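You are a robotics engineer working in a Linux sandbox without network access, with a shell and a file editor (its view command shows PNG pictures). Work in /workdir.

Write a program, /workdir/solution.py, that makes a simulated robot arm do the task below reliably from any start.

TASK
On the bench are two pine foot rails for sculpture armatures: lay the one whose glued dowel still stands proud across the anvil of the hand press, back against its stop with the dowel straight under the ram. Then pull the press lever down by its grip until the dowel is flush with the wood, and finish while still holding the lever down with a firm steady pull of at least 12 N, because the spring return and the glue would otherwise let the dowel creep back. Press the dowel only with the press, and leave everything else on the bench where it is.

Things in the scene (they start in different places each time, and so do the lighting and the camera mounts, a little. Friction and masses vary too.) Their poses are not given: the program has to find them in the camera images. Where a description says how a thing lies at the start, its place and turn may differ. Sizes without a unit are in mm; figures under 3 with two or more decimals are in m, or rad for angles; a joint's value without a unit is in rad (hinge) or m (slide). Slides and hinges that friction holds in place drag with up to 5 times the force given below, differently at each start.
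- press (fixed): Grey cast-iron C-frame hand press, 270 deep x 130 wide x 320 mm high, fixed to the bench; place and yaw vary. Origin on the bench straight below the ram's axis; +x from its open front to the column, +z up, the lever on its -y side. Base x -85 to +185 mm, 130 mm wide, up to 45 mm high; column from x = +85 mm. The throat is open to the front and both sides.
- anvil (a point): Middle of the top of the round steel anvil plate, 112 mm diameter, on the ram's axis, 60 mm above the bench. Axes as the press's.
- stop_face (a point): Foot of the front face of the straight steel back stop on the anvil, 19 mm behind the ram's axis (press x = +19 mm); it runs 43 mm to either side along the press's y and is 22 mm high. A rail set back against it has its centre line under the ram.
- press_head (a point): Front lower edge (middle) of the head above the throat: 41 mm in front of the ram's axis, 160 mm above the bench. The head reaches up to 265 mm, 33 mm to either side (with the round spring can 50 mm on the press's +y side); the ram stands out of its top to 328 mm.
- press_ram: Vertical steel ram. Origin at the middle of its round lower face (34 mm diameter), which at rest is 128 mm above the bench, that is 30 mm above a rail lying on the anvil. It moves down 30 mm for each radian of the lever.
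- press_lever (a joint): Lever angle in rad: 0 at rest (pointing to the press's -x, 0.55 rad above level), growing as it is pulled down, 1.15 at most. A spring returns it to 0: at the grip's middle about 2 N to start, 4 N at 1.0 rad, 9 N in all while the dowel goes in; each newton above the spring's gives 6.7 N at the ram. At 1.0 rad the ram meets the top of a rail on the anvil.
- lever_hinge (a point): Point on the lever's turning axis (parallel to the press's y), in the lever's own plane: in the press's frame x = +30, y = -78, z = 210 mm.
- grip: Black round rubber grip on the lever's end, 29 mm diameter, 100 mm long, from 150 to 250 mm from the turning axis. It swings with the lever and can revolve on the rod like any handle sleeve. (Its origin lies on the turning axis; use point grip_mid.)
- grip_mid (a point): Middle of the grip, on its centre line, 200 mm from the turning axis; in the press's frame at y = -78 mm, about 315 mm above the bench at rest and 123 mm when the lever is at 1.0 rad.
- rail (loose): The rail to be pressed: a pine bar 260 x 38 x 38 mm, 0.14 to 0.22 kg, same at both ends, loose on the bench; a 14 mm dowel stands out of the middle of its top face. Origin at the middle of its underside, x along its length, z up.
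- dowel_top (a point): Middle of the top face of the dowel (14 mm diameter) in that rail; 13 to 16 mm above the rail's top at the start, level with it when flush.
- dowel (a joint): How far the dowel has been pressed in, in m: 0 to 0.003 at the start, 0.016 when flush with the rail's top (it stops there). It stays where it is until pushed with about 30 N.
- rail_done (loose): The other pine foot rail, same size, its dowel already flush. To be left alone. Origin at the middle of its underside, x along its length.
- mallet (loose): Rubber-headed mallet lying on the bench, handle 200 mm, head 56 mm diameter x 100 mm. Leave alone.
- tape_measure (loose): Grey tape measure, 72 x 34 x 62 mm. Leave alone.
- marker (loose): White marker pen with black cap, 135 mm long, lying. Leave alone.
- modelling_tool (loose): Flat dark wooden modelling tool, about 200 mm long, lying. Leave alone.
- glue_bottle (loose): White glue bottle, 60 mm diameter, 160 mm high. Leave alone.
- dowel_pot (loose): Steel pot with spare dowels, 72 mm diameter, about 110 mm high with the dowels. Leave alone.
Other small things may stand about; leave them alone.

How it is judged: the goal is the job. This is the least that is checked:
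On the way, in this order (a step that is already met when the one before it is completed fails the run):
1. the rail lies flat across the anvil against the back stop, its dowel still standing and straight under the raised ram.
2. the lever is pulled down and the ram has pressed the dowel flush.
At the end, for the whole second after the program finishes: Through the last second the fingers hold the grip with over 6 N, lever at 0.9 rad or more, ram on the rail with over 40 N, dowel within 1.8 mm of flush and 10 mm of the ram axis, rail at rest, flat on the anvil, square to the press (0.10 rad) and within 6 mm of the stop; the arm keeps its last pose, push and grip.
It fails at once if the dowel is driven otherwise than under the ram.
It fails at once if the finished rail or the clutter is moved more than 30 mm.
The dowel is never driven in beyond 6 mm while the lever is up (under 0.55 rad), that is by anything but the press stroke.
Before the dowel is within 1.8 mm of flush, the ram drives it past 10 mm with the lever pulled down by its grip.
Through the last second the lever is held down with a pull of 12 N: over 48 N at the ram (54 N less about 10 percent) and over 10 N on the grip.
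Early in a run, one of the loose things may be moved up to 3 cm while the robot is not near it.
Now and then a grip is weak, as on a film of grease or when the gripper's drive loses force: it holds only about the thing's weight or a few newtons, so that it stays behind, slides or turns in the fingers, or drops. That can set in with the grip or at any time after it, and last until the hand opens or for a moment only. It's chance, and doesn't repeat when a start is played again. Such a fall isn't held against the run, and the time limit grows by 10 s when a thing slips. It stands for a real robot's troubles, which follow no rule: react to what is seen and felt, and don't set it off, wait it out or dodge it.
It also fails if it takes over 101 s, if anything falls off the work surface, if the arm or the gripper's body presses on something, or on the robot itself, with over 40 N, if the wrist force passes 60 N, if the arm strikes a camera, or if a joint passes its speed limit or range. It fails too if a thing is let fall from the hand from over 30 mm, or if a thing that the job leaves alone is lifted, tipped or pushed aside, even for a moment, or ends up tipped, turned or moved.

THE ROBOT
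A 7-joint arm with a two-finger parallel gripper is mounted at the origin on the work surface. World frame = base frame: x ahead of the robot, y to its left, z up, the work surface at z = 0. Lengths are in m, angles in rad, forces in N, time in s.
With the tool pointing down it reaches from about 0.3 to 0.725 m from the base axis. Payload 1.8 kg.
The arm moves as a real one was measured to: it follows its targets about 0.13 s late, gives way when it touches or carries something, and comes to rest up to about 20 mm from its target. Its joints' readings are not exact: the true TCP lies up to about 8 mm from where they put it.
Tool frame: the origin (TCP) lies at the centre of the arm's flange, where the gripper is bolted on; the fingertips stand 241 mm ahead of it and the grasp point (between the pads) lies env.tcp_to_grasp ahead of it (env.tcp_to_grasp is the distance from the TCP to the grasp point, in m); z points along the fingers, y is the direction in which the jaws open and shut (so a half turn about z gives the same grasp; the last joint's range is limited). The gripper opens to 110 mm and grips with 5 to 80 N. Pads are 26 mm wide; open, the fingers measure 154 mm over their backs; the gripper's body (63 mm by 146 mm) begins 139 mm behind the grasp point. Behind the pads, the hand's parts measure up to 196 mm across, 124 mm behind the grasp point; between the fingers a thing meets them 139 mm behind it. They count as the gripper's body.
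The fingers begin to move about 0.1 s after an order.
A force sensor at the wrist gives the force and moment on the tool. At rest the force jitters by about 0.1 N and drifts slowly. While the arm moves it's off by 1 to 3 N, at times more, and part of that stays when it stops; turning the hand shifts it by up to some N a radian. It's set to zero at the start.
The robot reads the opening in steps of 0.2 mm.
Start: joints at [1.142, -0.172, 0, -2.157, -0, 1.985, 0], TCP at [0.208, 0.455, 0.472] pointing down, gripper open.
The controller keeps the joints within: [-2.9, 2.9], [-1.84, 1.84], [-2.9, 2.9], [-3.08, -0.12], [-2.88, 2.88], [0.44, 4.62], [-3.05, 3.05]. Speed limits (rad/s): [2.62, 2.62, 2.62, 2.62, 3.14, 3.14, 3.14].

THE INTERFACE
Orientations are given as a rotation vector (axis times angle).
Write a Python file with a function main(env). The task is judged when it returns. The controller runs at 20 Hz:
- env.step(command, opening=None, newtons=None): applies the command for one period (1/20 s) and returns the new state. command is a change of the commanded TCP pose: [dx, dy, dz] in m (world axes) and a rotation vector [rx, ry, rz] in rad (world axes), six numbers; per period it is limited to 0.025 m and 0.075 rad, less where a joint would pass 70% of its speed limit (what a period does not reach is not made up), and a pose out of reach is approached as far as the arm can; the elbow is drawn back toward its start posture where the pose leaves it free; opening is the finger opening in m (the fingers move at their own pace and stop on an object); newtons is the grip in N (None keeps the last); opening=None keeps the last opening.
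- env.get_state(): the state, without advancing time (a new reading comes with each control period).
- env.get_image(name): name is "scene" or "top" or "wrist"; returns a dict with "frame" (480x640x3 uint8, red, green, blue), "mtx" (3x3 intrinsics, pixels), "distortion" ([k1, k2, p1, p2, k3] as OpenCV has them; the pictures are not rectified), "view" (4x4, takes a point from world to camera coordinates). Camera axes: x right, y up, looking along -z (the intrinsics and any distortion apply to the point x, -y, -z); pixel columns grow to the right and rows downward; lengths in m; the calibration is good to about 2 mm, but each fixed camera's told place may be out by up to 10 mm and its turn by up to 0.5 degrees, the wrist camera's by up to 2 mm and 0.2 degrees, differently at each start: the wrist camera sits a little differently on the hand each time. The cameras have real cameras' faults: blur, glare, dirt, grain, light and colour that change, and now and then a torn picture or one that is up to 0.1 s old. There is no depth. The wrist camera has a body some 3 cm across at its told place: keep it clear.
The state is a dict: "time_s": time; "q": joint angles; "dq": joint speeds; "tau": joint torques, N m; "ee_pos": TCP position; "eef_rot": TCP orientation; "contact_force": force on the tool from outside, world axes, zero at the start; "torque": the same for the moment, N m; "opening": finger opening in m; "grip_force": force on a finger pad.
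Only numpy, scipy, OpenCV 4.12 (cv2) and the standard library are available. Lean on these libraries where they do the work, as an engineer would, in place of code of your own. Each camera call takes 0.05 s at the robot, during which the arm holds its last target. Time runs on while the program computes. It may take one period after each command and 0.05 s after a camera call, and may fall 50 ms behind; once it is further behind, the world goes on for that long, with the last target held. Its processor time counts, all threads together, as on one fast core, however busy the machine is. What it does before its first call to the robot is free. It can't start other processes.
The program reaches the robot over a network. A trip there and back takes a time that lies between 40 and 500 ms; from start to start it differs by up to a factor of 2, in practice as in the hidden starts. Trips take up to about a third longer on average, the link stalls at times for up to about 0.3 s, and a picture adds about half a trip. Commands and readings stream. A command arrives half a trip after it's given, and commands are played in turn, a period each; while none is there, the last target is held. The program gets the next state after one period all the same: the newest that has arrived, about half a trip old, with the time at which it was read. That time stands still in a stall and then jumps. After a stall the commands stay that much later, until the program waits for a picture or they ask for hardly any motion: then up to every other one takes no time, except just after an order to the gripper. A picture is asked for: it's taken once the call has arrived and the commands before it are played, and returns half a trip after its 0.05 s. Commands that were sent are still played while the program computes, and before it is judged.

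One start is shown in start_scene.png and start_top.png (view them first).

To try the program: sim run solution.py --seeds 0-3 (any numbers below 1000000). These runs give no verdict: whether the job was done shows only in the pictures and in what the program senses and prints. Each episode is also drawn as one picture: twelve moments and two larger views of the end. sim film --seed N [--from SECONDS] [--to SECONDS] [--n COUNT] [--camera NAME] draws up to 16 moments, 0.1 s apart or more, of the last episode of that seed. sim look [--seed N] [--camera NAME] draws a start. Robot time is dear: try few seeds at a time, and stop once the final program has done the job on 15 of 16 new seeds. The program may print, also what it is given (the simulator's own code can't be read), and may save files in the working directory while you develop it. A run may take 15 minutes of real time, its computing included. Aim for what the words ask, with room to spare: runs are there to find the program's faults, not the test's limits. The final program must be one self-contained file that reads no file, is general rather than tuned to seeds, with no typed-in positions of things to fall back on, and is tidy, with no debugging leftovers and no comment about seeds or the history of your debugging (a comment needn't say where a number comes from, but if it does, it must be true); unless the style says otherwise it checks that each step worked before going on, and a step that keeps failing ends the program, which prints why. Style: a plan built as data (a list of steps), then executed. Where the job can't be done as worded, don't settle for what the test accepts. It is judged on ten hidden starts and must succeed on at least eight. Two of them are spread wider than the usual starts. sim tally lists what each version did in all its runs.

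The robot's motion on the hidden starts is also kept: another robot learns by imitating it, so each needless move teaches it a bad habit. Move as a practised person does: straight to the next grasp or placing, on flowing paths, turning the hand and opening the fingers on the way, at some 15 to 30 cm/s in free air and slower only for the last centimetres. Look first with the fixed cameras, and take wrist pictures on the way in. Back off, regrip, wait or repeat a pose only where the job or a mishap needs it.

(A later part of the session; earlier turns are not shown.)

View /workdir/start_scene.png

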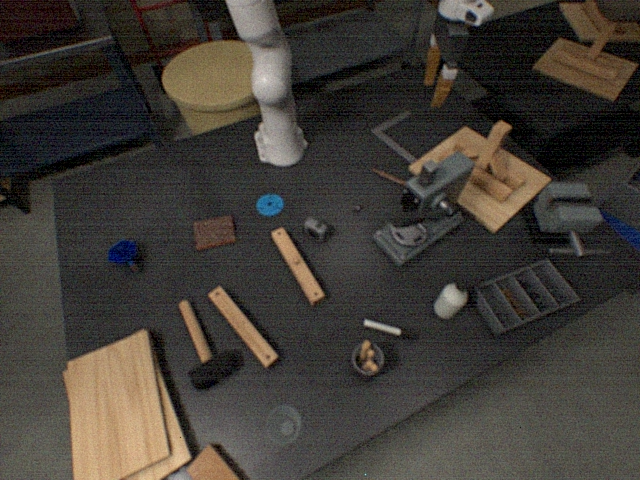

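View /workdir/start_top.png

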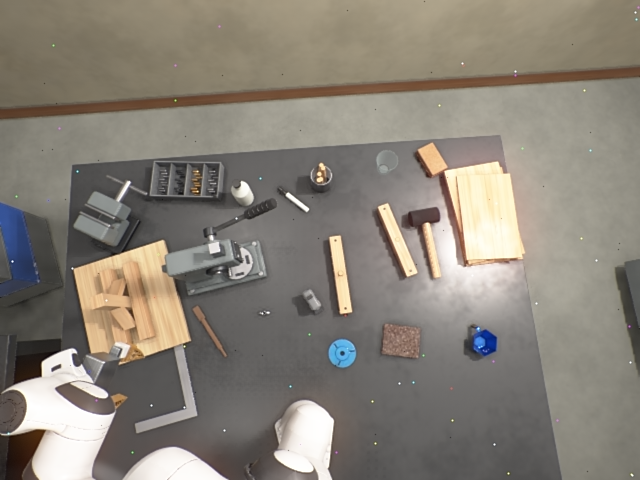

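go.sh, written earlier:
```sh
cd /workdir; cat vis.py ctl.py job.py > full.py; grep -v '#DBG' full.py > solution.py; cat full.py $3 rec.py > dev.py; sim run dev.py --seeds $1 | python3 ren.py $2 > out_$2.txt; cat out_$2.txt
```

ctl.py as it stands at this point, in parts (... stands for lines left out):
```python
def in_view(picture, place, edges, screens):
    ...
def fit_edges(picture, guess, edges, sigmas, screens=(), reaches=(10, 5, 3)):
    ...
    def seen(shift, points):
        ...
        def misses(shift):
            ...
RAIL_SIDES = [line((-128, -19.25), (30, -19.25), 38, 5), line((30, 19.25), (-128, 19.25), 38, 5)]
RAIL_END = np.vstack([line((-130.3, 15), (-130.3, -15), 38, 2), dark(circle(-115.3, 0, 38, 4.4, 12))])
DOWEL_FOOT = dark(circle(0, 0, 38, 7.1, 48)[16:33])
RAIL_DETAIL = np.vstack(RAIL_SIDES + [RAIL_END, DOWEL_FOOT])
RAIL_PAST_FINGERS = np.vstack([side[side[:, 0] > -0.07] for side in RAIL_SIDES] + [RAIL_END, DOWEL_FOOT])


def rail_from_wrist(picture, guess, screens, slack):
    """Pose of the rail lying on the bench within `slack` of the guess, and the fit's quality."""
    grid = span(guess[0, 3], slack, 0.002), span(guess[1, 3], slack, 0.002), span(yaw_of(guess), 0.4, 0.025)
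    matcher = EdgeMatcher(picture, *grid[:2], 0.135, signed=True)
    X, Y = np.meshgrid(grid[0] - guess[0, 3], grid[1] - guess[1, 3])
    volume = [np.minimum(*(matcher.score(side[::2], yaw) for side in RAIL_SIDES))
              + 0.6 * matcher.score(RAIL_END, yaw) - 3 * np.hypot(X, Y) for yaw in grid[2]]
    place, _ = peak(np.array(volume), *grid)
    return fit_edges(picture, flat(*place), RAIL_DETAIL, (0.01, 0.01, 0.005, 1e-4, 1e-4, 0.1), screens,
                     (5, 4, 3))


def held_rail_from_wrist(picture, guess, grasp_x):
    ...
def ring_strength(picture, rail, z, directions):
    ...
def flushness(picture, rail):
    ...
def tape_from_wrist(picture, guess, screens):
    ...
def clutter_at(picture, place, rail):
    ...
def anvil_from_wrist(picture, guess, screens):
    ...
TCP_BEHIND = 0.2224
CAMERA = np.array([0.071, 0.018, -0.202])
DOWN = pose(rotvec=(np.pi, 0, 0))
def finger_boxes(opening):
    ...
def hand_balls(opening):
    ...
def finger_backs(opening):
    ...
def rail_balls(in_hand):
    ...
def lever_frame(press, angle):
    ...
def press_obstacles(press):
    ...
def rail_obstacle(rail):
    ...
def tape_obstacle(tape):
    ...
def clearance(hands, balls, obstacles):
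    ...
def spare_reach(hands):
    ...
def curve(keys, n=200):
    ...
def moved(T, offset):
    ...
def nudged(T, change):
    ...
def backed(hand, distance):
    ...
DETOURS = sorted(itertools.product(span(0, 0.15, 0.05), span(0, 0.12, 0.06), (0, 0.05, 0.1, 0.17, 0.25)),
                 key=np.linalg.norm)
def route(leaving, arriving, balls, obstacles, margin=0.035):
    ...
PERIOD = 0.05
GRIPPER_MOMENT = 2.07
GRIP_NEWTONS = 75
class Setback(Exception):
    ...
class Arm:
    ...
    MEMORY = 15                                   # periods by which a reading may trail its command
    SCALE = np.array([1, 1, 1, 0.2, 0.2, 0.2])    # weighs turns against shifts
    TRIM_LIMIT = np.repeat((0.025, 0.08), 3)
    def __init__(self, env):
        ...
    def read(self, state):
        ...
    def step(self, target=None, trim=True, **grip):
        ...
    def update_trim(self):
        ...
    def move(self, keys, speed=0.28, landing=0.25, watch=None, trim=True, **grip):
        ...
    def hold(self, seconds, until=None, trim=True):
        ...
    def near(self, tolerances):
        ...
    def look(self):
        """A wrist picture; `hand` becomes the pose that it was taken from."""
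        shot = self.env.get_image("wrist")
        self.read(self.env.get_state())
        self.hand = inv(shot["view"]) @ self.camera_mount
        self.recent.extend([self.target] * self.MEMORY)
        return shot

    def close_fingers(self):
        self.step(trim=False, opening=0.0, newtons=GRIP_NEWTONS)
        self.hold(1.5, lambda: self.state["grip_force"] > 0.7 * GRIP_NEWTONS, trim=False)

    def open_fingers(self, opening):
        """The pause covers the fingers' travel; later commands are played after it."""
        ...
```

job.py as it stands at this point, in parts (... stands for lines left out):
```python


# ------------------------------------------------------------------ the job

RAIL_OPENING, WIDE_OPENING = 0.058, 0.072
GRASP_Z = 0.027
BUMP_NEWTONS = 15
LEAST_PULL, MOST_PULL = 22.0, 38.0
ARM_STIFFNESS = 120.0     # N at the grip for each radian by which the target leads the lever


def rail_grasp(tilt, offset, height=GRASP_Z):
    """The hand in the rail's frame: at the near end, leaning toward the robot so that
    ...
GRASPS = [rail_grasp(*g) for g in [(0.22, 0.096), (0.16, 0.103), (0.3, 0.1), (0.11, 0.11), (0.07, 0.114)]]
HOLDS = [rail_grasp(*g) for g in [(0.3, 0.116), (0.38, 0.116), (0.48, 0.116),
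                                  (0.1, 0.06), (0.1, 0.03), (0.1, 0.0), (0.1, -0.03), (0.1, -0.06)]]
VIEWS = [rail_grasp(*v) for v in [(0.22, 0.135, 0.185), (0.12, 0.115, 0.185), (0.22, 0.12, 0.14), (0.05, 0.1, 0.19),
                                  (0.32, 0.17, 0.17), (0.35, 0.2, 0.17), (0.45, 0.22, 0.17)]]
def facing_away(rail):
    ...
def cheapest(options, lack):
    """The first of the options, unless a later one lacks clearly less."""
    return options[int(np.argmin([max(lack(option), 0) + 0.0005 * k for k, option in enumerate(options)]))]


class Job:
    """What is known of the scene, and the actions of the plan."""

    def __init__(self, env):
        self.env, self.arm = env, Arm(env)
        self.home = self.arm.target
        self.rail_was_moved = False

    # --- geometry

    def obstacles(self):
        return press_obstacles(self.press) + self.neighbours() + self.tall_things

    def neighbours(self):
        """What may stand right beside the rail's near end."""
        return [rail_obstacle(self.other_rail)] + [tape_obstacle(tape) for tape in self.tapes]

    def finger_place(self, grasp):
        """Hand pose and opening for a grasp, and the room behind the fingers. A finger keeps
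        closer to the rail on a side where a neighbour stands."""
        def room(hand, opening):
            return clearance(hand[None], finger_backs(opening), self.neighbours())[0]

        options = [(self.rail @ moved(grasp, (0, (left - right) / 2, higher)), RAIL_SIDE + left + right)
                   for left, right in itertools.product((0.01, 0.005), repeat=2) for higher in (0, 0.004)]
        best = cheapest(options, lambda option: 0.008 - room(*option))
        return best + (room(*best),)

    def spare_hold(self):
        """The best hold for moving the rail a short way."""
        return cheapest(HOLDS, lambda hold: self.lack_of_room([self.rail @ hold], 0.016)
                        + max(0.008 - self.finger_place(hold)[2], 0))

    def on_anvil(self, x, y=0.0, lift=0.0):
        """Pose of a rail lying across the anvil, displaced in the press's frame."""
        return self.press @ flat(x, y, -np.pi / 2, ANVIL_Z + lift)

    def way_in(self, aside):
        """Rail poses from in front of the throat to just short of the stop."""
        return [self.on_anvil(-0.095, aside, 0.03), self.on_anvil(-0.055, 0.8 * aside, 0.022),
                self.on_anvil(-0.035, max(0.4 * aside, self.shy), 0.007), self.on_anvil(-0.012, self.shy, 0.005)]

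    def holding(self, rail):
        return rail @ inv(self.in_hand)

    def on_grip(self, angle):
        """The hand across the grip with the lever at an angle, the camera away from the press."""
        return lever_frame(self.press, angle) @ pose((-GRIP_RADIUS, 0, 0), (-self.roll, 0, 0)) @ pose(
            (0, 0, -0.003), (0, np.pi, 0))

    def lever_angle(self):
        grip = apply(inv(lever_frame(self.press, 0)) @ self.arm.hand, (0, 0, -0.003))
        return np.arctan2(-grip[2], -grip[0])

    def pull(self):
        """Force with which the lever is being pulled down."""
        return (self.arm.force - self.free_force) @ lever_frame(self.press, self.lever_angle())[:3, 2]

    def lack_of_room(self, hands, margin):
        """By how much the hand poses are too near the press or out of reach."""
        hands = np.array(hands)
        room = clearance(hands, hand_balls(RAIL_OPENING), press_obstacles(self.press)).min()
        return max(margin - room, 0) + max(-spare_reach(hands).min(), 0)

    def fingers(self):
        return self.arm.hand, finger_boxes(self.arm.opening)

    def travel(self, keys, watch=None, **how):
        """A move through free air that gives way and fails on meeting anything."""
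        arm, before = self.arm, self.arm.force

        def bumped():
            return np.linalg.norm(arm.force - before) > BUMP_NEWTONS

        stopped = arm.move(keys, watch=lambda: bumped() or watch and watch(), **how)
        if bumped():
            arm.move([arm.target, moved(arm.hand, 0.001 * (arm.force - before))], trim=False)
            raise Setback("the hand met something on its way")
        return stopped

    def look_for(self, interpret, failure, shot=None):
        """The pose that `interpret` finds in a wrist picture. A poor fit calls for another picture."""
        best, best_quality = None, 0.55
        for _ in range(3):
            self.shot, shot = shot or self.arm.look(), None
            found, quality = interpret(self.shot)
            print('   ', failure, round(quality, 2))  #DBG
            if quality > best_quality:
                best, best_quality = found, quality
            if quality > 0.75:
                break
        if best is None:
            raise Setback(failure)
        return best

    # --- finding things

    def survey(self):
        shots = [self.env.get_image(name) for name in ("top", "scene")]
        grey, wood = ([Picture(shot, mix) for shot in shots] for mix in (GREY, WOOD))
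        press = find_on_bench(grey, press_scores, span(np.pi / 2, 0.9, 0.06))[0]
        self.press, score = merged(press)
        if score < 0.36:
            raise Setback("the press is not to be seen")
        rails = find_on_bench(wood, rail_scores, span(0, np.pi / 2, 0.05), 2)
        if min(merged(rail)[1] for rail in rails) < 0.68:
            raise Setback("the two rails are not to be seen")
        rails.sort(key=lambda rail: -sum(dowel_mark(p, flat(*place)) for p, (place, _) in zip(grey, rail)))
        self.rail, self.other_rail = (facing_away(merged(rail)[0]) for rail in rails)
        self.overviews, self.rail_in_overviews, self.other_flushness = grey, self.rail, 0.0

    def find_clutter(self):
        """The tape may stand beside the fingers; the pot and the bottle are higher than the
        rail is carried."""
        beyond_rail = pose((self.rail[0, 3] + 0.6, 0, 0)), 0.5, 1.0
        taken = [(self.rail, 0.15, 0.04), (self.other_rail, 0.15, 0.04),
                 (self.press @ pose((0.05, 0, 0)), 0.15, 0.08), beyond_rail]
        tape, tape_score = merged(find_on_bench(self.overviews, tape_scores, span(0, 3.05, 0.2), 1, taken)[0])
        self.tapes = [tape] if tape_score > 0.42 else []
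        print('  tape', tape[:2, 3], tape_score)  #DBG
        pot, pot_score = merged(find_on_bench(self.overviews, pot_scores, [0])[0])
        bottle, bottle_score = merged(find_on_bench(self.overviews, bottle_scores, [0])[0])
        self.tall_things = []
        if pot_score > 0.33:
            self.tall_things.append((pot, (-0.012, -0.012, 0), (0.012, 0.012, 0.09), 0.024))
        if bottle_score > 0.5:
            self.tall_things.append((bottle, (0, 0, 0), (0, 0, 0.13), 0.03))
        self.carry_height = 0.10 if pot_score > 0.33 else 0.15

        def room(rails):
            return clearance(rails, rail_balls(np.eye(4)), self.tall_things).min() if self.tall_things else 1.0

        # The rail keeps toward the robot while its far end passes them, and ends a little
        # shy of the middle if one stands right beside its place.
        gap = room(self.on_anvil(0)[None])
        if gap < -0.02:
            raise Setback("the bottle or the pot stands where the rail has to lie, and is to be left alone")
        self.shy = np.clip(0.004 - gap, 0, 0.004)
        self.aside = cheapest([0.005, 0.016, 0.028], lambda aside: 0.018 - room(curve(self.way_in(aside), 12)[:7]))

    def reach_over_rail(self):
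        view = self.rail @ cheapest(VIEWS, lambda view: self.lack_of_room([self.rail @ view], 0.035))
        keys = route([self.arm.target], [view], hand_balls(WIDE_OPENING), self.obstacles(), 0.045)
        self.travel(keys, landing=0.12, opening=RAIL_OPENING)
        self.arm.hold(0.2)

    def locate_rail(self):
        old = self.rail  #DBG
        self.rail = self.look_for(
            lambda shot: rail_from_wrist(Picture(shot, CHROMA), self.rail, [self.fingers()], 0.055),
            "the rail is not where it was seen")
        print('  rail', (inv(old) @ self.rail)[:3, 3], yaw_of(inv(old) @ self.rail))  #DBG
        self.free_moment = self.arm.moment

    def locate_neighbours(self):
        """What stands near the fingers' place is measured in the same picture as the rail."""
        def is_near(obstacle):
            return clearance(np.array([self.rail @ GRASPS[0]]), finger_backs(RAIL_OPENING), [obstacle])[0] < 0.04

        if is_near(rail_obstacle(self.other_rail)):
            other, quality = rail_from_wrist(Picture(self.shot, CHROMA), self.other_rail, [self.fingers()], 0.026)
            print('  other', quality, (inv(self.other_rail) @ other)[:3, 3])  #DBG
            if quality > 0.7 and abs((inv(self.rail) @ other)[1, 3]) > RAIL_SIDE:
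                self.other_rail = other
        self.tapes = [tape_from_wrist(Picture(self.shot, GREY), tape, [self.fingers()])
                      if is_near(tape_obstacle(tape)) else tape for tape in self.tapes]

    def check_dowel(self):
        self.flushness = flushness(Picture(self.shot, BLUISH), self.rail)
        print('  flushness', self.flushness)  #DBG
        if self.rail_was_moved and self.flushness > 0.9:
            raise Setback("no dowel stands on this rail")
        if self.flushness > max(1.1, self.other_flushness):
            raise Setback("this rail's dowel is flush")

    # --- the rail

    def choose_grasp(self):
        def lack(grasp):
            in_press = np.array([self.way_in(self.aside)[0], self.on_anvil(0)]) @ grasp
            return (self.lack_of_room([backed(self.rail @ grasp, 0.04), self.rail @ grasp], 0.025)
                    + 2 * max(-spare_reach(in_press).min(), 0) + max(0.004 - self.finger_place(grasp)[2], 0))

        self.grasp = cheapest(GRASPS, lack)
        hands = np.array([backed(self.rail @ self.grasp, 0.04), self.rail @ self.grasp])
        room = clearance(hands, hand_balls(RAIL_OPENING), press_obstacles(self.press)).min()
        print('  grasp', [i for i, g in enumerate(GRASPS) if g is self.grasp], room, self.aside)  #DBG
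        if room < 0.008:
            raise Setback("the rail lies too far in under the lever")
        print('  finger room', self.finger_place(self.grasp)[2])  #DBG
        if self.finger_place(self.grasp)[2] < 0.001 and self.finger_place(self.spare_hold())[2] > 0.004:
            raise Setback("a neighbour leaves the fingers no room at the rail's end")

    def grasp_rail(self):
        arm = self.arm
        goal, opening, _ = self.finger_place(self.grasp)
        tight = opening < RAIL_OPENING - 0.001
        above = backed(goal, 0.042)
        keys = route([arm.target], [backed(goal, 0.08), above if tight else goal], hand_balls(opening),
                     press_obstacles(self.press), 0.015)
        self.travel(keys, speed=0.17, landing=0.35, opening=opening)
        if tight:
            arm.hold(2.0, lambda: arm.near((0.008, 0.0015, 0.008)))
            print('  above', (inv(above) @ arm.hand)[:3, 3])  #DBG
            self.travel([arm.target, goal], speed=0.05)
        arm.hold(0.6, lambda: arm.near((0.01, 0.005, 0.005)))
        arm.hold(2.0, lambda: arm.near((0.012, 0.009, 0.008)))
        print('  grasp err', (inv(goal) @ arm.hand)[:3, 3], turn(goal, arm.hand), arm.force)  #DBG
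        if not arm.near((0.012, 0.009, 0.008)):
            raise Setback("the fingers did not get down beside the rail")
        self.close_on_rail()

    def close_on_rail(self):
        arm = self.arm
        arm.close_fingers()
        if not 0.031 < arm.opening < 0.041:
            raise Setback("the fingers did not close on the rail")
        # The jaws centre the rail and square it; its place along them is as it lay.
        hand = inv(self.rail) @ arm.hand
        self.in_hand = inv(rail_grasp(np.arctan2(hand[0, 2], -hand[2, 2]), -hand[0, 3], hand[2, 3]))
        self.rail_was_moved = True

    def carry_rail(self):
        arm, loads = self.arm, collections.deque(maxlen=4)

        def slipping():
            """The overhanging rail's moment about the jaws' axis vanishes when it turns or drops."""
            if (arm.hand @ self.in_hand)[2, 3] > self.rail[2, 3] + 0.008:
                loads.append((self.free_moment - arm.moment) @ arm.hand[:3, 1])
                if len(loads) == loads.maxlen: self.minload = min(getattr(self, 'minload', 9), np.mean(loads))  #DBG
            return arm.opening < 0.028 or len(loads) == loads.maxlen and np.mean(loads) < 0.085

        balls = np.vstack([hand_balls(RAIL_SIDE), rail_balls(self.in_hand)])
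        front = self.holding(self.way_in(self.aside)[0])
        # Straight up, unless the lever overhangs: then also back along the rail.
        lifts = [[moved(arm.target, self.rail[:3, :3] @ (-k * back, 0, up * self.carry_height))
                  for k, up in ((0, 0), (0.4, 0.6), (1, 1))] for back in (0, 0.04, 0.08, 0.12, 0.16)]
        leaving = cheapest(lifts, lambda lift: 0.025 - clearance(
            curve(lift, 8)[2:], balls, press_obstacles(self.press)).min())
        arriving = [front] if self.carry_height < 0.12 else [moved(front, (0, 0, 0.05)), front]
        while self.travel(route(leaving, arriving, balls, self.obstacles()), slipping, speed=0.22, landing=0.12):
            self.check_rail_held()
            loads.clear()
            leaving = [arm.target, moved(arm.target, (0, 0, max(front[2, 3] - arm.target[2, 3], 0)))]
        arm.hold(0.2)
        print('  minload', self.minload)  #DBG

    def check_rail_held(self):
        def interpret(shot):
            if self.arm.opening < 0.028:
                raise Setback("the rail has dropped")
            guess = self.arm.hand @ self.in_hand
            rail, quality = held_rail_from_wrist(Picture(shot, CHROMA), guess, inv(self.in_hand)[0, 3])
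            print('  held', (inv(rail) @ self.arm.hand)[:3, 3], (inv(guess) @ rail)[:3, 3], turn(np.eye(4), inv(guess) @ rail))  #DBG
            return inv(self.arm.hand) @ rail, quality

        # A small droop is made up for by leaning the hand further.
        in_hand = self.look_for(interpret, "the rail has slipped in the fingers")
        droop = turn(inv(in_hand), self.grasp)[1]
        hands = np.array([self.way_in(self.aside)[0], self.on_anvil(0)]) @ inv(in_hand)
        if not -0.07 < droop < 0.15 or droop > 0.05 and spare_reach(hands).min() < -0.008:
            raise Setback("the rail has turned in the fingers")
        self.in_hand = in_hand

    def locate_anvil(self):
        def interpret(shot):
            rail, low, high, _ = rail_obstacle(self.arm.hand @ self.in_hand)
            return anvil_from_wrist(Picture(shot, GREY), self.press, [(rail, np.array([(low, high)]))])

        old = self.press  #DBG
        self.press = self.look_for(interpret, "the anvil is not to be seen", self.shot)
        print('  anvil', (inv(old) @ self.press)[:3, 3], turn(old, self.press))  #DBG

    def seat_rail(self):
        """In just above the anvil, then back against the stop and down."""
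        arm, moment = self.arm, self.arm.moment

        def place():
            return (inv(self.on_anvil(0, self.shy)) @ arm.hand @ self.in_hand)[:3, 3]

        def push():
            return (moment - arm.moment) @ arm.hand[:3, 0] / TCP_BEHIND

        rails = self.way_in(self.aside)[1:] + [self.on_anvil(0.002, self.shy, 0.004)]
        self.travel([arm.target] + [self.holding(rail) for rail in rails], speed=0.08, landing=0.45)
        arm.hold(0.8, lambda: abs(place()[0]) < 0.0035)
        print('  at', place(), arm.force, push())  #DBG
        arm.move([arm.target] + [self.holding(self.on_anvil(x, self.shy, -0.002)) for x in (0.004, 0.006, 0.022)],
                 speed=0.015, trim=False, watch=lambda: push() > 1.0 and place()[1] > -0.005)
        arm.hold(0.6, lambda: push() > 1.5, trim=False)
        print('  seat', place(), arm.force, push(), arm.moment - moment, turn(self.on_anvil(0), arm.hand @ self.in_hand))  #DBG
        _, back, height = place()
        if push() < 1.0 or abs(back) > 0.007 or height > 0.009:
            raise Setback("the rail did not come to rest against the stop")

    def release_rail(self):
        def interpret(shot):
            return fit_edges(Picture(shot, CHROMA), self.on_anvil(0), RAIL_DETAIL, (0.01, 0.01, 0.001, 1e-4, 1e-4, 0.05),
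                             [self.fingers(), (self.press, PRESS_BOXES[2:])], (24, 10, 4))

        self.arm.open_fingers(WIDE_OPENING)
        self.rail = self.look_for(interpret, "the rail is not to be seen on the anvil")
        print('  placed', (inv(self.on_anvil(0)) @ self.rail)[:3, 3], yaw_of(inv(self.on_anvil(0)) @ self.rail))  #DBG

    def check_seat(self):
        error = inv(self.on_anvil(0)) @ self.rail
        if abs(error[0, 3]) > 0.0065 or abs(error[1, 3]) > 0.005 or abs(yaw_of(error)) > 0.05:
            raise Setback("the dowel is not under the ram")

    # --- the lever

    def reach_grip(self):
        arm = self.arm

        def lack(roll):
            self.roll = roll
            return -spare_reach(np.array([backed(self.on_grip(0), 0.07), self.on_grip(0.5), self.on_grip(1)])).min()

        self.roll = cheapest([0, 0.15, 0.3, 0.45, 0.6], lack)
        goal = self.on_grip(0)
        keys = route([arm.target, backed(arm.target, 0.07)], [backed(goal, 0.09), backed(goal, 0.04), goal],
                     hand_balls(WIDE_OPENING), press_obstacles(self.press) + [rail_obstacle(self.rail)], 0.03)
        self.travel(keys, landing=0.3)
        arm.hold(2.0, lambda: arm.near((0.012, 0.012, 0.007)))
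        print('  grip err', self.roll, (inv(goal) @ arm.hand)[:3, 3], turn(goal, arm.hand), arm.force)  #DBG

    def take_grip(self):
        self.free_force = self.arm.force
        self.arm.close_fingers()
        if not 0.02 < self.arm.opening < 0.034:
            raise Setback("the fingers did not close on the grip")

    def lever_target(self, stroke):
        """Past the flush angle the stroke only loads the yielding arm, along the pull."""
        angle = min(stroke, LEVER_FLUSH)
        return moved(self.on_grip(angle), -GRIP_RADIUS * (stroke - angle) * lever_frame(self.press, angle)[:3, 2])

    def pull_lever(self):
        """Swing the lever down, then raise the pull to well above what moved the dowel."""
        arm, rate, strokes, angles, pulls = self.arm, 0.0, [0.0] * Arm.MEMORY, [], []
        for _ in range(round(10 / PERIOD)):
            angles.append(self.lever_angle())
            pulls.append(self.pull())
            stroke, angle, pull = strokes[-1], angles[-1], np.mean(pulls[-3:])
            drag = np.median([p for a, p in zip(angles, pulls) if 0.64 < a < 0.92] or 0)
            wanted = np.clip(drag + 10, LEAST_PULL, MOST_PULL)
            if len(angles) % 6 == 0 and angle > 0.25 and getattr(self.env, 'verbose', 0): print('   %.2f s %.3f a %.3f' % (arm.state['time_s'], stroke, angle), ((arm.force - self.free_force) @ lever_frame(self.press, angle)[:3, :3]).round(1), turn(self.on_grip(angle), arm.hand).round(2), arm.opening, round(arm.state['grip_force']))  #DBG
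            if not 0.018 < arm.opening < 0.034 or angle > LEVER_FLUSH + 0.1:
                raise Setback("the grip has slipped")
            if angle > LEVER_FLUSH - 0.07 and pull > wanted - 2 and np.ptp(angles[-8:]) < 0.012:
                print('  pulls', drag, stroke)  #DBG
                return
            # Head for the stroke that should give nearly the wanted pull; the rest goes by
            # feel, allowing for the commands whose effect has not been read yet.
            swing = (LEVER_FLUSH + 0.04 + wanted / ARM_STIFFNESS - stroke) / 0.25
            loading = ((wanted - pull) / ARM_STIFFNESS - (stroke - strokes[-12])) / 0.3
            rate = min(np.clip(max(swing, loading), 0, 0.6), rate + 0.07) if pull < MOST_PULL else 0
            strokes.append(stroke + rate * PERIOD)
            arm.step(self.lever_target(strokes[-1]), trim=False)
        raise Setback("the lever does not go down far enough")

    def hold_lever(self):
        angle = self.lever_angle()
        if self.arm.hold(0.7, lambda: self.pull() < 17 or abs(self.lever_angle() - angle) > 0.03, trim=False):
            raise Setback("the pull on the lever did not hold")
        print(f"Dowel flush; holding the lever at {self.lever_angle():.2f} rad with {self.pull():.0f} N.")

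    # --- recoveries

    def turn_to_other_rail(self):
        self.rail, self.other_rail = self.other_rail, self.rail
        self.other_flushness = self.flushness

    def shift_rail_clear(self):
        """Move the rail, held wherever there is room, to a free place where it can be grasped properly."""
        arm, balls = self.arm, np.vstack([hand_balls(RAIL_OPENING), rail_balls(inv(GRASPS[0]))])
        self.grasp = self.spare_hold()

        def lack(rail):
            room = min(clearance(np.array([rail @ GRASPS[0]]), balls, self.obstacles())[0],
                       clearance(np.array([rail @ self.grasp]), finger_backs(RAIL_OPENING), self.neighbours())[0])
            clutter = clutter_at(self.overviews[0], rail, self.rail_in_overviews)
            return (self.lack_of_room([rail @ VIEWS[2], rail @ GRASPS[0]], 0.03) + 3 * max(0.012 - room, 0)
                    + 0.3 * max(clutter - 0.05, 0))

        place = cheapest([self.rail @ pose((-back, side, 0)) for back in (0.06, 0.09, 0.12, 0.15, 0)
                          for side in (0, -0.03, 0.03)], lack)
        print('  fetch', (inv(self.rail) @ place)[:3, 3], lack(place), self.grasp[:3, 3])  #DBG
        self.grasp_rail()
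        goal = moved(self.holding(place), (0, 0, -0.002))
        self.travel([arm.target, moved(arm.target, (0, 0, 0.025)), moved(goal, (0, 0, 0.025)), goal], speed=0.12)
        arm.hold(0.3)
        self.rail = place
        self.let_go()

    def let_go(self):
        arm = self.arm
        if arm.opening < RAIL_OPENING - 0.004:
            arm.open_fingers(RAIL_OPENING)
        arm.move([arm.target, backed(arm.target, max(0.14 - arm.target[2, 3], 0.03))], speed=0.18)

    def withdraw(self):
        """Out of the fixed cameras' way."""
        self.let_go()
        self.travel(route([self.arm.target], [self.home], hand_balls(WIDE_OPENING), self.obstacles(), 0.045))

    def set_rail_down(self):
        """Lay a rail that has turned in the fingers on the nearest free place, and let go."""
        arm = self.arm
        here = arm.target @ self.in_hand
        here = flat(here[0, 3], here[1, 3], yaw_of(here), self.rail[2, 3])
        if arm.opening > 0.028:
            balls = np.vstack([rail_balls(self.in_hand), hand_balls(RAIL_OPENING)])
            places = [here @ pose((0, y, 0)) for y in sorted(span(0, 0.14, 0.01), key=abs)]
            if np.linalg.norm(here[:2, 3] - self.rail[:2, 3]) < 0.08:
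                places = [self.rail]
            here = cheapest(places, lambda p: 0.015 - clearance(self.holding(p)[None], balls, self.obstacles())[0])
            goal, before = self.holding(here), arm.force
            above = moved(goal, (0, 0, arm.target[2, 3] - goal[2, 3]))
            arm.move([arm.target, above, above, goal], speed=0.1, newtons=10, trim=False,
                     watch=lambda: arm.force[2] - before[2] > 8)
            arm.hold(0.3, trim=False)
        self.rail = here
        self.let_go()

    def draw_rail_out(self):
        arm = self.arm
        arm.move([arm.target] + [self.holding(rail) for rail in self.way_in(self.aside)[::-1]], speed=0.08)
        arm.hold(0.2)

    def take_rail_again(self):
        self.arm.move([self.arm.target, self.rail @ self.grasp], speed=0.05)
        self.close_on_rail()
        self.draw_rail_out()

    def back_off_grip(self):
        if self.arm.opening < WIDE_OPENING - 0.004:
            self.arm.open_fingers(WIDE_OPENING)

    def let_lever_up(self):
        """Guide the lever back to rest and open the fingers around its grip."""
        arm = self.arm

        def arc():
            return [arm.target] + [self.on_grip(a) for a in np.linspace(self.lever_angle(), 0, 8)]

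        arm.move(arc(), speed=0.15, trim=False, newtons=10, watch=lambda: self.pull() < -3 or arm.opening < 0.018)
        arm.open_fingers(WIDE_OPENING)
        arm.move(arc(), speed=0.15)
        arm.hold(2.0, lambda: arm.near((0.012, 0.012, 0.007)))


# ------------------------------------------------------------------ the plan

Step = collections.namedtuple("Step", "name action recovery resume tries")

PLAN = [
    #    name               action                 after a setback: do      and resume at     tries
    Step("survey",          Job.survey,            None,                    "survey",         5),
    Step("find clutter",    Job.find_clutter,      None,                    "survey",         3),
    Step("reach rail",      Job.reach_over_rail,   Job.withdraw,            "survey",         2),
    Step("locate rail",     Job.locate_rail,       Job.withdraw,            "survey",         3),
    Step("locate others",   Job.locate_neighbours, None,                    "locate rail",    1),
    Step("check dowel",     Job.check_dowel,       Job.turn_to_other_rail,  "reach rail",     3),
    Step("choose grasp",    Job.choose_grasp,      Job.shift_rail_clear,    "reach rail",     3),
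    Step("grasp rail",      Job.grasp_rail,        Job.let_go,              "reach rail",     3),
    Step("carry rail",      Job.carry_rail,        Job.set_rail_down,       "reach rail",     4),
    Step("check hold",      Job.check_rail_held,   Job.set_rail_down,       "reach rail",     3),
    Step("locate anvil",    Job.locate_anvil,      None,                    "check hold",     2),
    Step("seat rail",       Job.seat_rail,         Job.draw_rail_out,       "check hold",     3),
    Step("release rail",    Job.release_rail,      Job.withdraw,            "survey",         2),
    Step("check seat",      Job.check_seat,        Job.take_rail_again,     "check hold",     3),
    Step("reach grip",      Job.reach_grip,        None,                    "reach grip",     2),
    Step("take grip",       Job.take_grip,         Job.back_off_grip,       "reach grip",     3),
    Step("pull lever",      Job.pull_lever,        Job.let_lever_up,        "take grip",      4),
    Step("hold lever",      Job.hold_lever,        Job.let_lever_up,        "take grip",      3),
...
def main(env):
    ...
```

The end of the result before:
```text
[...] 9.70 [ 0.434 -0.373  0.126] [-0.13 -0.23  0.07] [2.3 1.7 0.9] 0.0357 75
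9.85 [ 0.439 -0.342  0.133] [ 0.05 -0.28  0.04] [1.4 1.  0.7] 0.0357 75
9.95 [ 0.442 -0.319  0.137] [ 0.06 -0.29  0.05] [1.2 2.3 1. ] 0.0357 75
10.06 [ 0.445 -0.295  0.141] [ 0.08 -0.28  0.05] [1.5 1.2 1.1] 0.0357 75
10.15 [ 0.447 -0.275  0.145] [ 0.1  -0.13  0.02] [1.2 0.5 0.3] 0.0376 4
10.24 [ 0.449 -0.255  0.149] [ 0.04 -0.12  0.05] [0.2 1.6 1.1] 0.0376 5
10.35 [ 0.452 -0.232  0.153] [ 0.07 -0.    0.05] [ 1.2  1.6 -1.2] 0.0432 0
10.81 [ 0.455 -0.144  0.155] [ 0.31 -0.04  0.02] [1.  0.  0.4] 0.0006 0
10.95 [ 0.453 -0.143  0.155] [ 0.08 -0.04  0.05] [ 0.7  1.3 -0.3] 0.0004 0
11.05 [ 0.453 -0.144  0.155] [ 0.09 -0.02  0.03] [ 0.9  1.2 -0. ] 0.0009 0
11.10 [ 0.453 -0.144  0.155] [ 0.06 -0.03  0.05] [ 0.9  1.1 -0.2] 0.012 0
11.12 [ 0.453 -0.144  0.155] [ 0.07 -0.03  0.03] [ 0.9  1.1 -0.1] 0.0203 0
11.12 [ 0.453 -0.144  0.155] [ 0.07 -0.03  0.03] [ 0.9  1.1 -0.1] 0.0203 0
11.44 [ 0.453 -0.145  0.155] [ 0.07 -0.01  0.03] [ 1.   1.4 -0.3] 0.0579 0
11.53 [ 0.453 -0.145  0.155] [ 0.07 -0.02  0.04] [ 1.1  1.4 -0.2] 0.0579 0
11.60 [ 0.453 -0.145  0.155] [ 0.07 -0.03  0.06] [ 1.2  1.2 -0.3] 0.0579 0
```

```bash
cd /workdir && python3 - <<'E'
c=open('ctl.py').read()
c=c.replace('''def rail_from_wrist(picture, guess, screens, slack):
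    """Pose of the rail lying on the bench within `slack` of the guess, and the fit's quality."""
''','''def rail_from_wrist(picture, guess, other, screens, slack):
    """Pose of a rail lying on the bench within `slack` of the guess, but not in the other
    rail's place, and the fit's quality."""
''')
c=c.replace('''    X, Y = np.meshgrid(grid[0] - guess[0, 3], grid[1] - guess[1, 3])
    volume = [np.minimum(*(matcher.score(side[::2], yaw) for side in RAIL_SIDES))
              + 0.6 * matcher.score(RAIL_END, yaw) - 3 * np.hypot(X, Y) for yaw in grid[2]]
''','''    cells = np.dstack(np.meshgrid(*grid[:2], 0))
    doubt = (3 * np.linalg.norm(cells - guess[:3, 3], axis=2)
             + 2 * (np.abs(apply(inv(other), cells)[..., :2]) < (RAIL_HALF, 0.022)).all(2))
    volume = [np.minimum(*(matcher.score(side[::2], yaw) for side in RAIL_SIDES))
              + 0.6 * matcher.score(RAIL_END, yaw) - doubt for yaw in grid[2]]
''')
c=c.replace('''    def close_fingers(self):''','''    def grips(self, narrowest, widest):
        """Whether the fingers press firmly on a thing of this width."""
        return narrowest < self.opening < widest and self.state["grip_force"] > 0.3 * GRIP_NEWTONS

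    def close_fingers(self):''')
open('ctl.py','w').write(c)
j=open('job.py').read()
j=j.replace('''        self.rail = self.look_for(
            lambda shot: rail_from_wrist(Picture(shot, CHROMA), self.rail, [self.fingers()], 0.055),
            "the rail is not where it was seen")
''','''        self.rail = self.look_for(interpret, "the rail is not where it was seen")
''')
j=j.replace('''    def locate_rail(self):
''','''    def locate_rail(self):
        def interpret(shot):
            return rail_from_wrist(Picture(shot, CHROMA), self.rail, self.other_rail, [self.fingers()], 0.055)

''')
j=j.replace('''rail_from_wrist(Picture(self.shot, CHROMA), self.other_rail, [self.fingers()], 0.026)''','''rail_from_wrist(Picture(self.shot, CHROMA), self.other_rail, self.rail,
                                             [self.fingers()], 0.026)''')
j=j.replace('''        rails.sort(key=lambda rail: -sum(dowel_mark(p, flat(*place)) for p, (place, _) in zip(grey, rail)))
''','''        if self.rail_was_moved:
            rails.sort(key=lambda rail: -np.linalg.norm((merged(rail)[0] - self.other_rail)[:2, 3]))
        else:
            rails.sort(key=lambda rail: -sum(dowel_mark(p, flat(*place)) for p, (place, _) in zip(grey, rail)))
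''')
j=j.replace('''    def turn_to_other_rail(self):
''','''    def turn_to_other_rail(self):
        if self.rail_was_moved:
            raise Setback("the rail has fallen over, and this program cannot stand it up")
''')
j=j.replace('''        if not 0.031 < arm.opening < 0.041:
''','''        if not arm.grips(*ON_RAIL):
''')
j=j.replace("return arm.opening < 0.028 or len(loads) == loads.maxlen and np.mean(loads) < 0.085","return not arm.grips(*ON_RAIL) or len(loads) == loads.maxlen and np.mean(loads) < 0.075")
j=j.replace('''        def interpret(shot):
            if self.arm.opening < 0.028:
                raise Setback("the rail has dropped")
''','''        if not self.arm.grips(*ON_RAIL):
            raise Setback("the fingers have lost their hold on the rail")

        def interpret(shot):
''')
j=j.replace("        if arm.opening > 0.028:\n","        if arm.opening > ON_RAIL[0]:\n")
j=j.replace("if not 0.02 < self.arm.opening < 0.034:","if not self.arm.grips(*ON_GRIP):")
j=j.replace("if not 0.018 < arm.opening < 0.034 or angle","if not arm.grips(*ON_GRIP) or angle")
j=j.replace("self.pull() < -3 or arm.opening < 0.018","self.pull() < -3 or arm.opening < ON_GRIP[0]")
j=j.replace('''        angle = self.lever_angle()
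        if self.arm.hold(0.7, lambda: self.pull() < 17 or abs(self.lever_angle() - angle) > 0.03, trim=False):
''','''        angle = self.lever_angle()

        def giving_way():
            return self.pull() < 17 or abs(self.lever_angle() - angle) > 0.03 or not self.arm.grips(*ON_GRIP)

        if self.arm.hold(0.7, giving_way, trim=False):
''')
j=j.replace('''GRASP_Z = 0.027
''','''ON_RAIL, ON_GRIP = (0.030, 0.041), (0.019, 0.034)    # openings with the pads pressed on each
GRASP_Z = 0.027
''')
open('job.py','w').write(j)
E
python3 - <<'E'
import glob,pickle,numpy as np
for f in sorted(glob.glob('/workdir/data/[a-h]*.pkl')):
    L=pickle.load(open(f,'rb'))['log']; on=False; lo=[]; 
    seg=[]
    for c,k,s in L:
        if 'opening' in k and k['opening']>0 and on: on=False; lo.append((round(min(x[0] for x in seg)),round(min(x[1] for x in seg),4),round(max(x[1] for x in seg),4))); seg=[]; wait=True
        if 'opening' in k and k['opening']==0: arm=True
        if locals().get('arm') and s['grip_force']>52: on=True; arm=False
        if on: seg.append((s['grip_force'],s['opening']))
    if seg: lo.append((round(min(x[0] for x in seg)),round(min(x[1] for x in seg),4),round(max(x[1] for x in seg),4)))
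    print(f[-9:],lo)
E
cat > ex.py <<'E'

_todo={'locate rail','seat rail','check seat','take grip','hold lever'}
def _wrap(step):
    def act(job):
        step.action(job)
        if step.name in _todo:
            _todo.remove(step.name); raise Setback('FORCED')
    return step._replace(action=act)
PLAN=[_wrap(s) for s in PLAN]
E
bash go.sh 106 h ex.py; sim tally | tail -2
```

```text
a/a12.pkl [(70, 0.0357, 0.0357), (70, 0.0254, 0.0254)]
a/b18.pkl []
a/b19.pkl [(75, 0.0355, 0.0355), (75, 0.0254, 0.0254)]
a/c13.pkl [(75, 0.0355, 0.0355), (75, 0.0254, 0.0254)]
a/c18.pkl []
ta/c2.pkl [(68, 0.0355, 0.0357), (75, 0.0254, 0.0254)]
/d100.pkl [(75, 0.0357, 0.0357), (75, 0.0254, 0.0254)]
/d101.pkl [(10, 0.0344, 0.0374), (75, 0.0338, 0.034), (75, 0.0224, 0.0227)]
/d102.pkl [(75, 0.0357, 0.0359), (75, 0.0254, 0.0254)]
/d103.pkl [(65, 0.0355, 0.0355), (75, 0.0254, 0.0254)]
/e101.pkl [(75, 0.0355, 0.0355), (75, 0.0254, 0.0254)]
a/e18.pkl [(74, 0.0357, 0.0357), (75, 0.0357, 0.0357), (75, 0.0254, 0.0254)]
a/e19.pkl [(75, 0.0355, 0.0355), (75, 0.0254, 0.0254)]
a/e30.pkl [(73, 0.0357, 0.0357), (75, 0.0254, 0.0254)]
a/f19.pkl [(75, 0.0355, 0.0355), (75, 0.0355, 0.0355), (75, 0.0254, 0.0254)]
a/f27.pkl [(75, 0.0357, 0.0357), (75, 0.0355, 0.0355), (75, 0.0254, 0.0254)]
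/h104.pkl [(4, 0.0355, 0.0376), (75, 0.0355, 0.0355), (5, 0.0254, 0.0276), (75, 0.0254, 0.0254)]
/h105.pkl [(75, 0.0355, 0.0357)]
seed 106: ran (54.08 s, 1.3 s of it while the program computed)
  peaks (forces smoothed over 0.04 s; joint_speed as a share of its limit): {'wrist_N': 27.23, 'joint_speed': 0.47}
  printed:
    0.0 survey
    0.0 find clutter
      tape [ 0.3532 -0.0774] 0.7594024538993835
    0.0 reach rail
    4.8 locate rail
        the rail is not where it was seen 0.96
      rail [0.0324 0.0052 0.0081] -0.013902709537727188
    Setback at 'locate rail': FORCED.
    9.1 survey
    9.1 find clutter
      tape [ 0.353  -0.0773] 0.7685912549495697
    9.1 reach rail
    13.7 locate rail
        the rail is not where it was seen 0.99
      rail [0.0069 0.0078 0.0067] -0.014020719639220077
    14.1 locate others
    14.1 check dowel
      flushness 0.087864675
    14.1 choose grasp
      grasp [0] 0.0540550222583859 0.005
      finger room 0.14476120140606386
    14.1 grasp rail
      grasp err [ 0.0012  0.0007 -0.0044] [-0.0024  0.002  -0.0021] [ 1.1104 -0.8128  0.0943]
    16.4 carry rail
      minload 0.09033857479729356
    18.6 check hold
      held [-0.0949  0.0004  0.0345] [ 0.0001 -0.0005 -0.0038] [ 0.     -0.0063 -0.0004]
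        the rail has slipped in the fingers 0.97
    19.0 locate anvil
        the anvil is not to be seen 1.0
      anvil [ 0.0076 -0.0086  0.0033] [ 0.     -0.     -0.0172]
    19.0 seat rail
      at [-0.0028 -0.0135  0.0073] [ 1.3498  0.0749 -1.7581] -0.13745810400884476
      seat [ 0.0013 -0.     -0.    ] [ 0.5268 -1.8949 -0.5799] 2.0283133297286273 [-0.4327 -0.0949 -0.1448] [-0.0002  0.0004 -0.0021]
    Setback at 'seat rail': FORCED.
    23.7 check hold
      held [-0.0949  0.0004  0.035 ] [ 0.0002 -0.0001  0.0002] [ 0.     -0.0073 -0.0018]
        the rail has slipped in the fingers 1.0
    24.1 locate anvil
        the anvil is not to be seen 0.93
      anvil [-0.0002  0.0005  0.    ] [-0.      0.     -0.0025]
    24.1 seat rail
      at [-0.0011 -0.0154  0.0063] [ 1.4292  0.4512 -1.7293] -0.3414281674123539
      seat [-0.002  -0.0001  0.0008] [ 0.3735 -2.298  -0.3941] 1.9801830787844326 [-0.4323 -0.1514 -0.1085] [ 0.0133  0.0049 -0.0052]
    26.6 release rail
        the rail is not to be seen on the anvil 0.96
      placed [-0.002  -0.     -0.0014] -0.003138484834607535
    27.3 check seat
    Setback at 'check seat': FORCED.
    30.0 check hold
      held [-0.0951  0.0005  0.0281] [ 0.0014 -0.0056  0.0007] [ 0.     -0.0074 -0.0541]
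        the rail has slipped in the fingers 1.0
    30.4 locate anvil
        the anvil is not to be seen 0.98
      anvil [-0.      0.0002 -0.0005] [-0.     -0.      0.0066]
    30.4 seat rail
      at [-0.0026 -0.0174  0.0057] [ 1.3602 -0.739  -1.4815] 0.038140591864792225
      seat [-0.0014  0.0002  0.0005] [ 0.1555 -3.8384 -1.2088] 5.401874823781389 [-1.1545  0.1779 -0.378 ] [ 0.0094  0.003  -0.0042]
    33.1 release rail
        the rail is not to be seen on the anvil 0.97
      placed [-0.0015 -0.0013 -0.0009] -0.02852368612398824
    33.9 check seat
    33.9 reach grip
      grip err 0 [-0.0014 -0.0107 -0.0066] [-0.0044  0.0163  0.0042] [ 0.9775 -1.6452  0.2248]
    37.5 take grip
    Setback at 'take grip': FORCED.
    38.4 reach grip
      grip err 0 [-0.0032 -0.0082 -0.0057] [-0.0152  0.0204 -0.0067] [ 1.2087 -2.5469  0.8061]
    40.1 take grip
    40.7 pull lever
      pulls 6.615804301288267 1.2213541514170916
    43.7 hold lever
    Dowel flush; holding the lever at 1.01 rad with 25 N.
    Setback at 'hold lever': FORCED.
    48.0 take grip
    48.8 pull lever
      pulls 2.5405810052127973 1.2202408615892057
    51.7 hold lever
    Dowel flush; holding the lever at 1.02 rad with 24 N.
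seed 106 drawn, picture: /workdir/pics/film_68_106.png
1 run
version 12, dev.py: 1 runs, on seeds 106; peak wrist force 27 N, highest fall 0 mm, largest shift of a thing to be left alone 0 mm
The program as it stands hasn't run.
```

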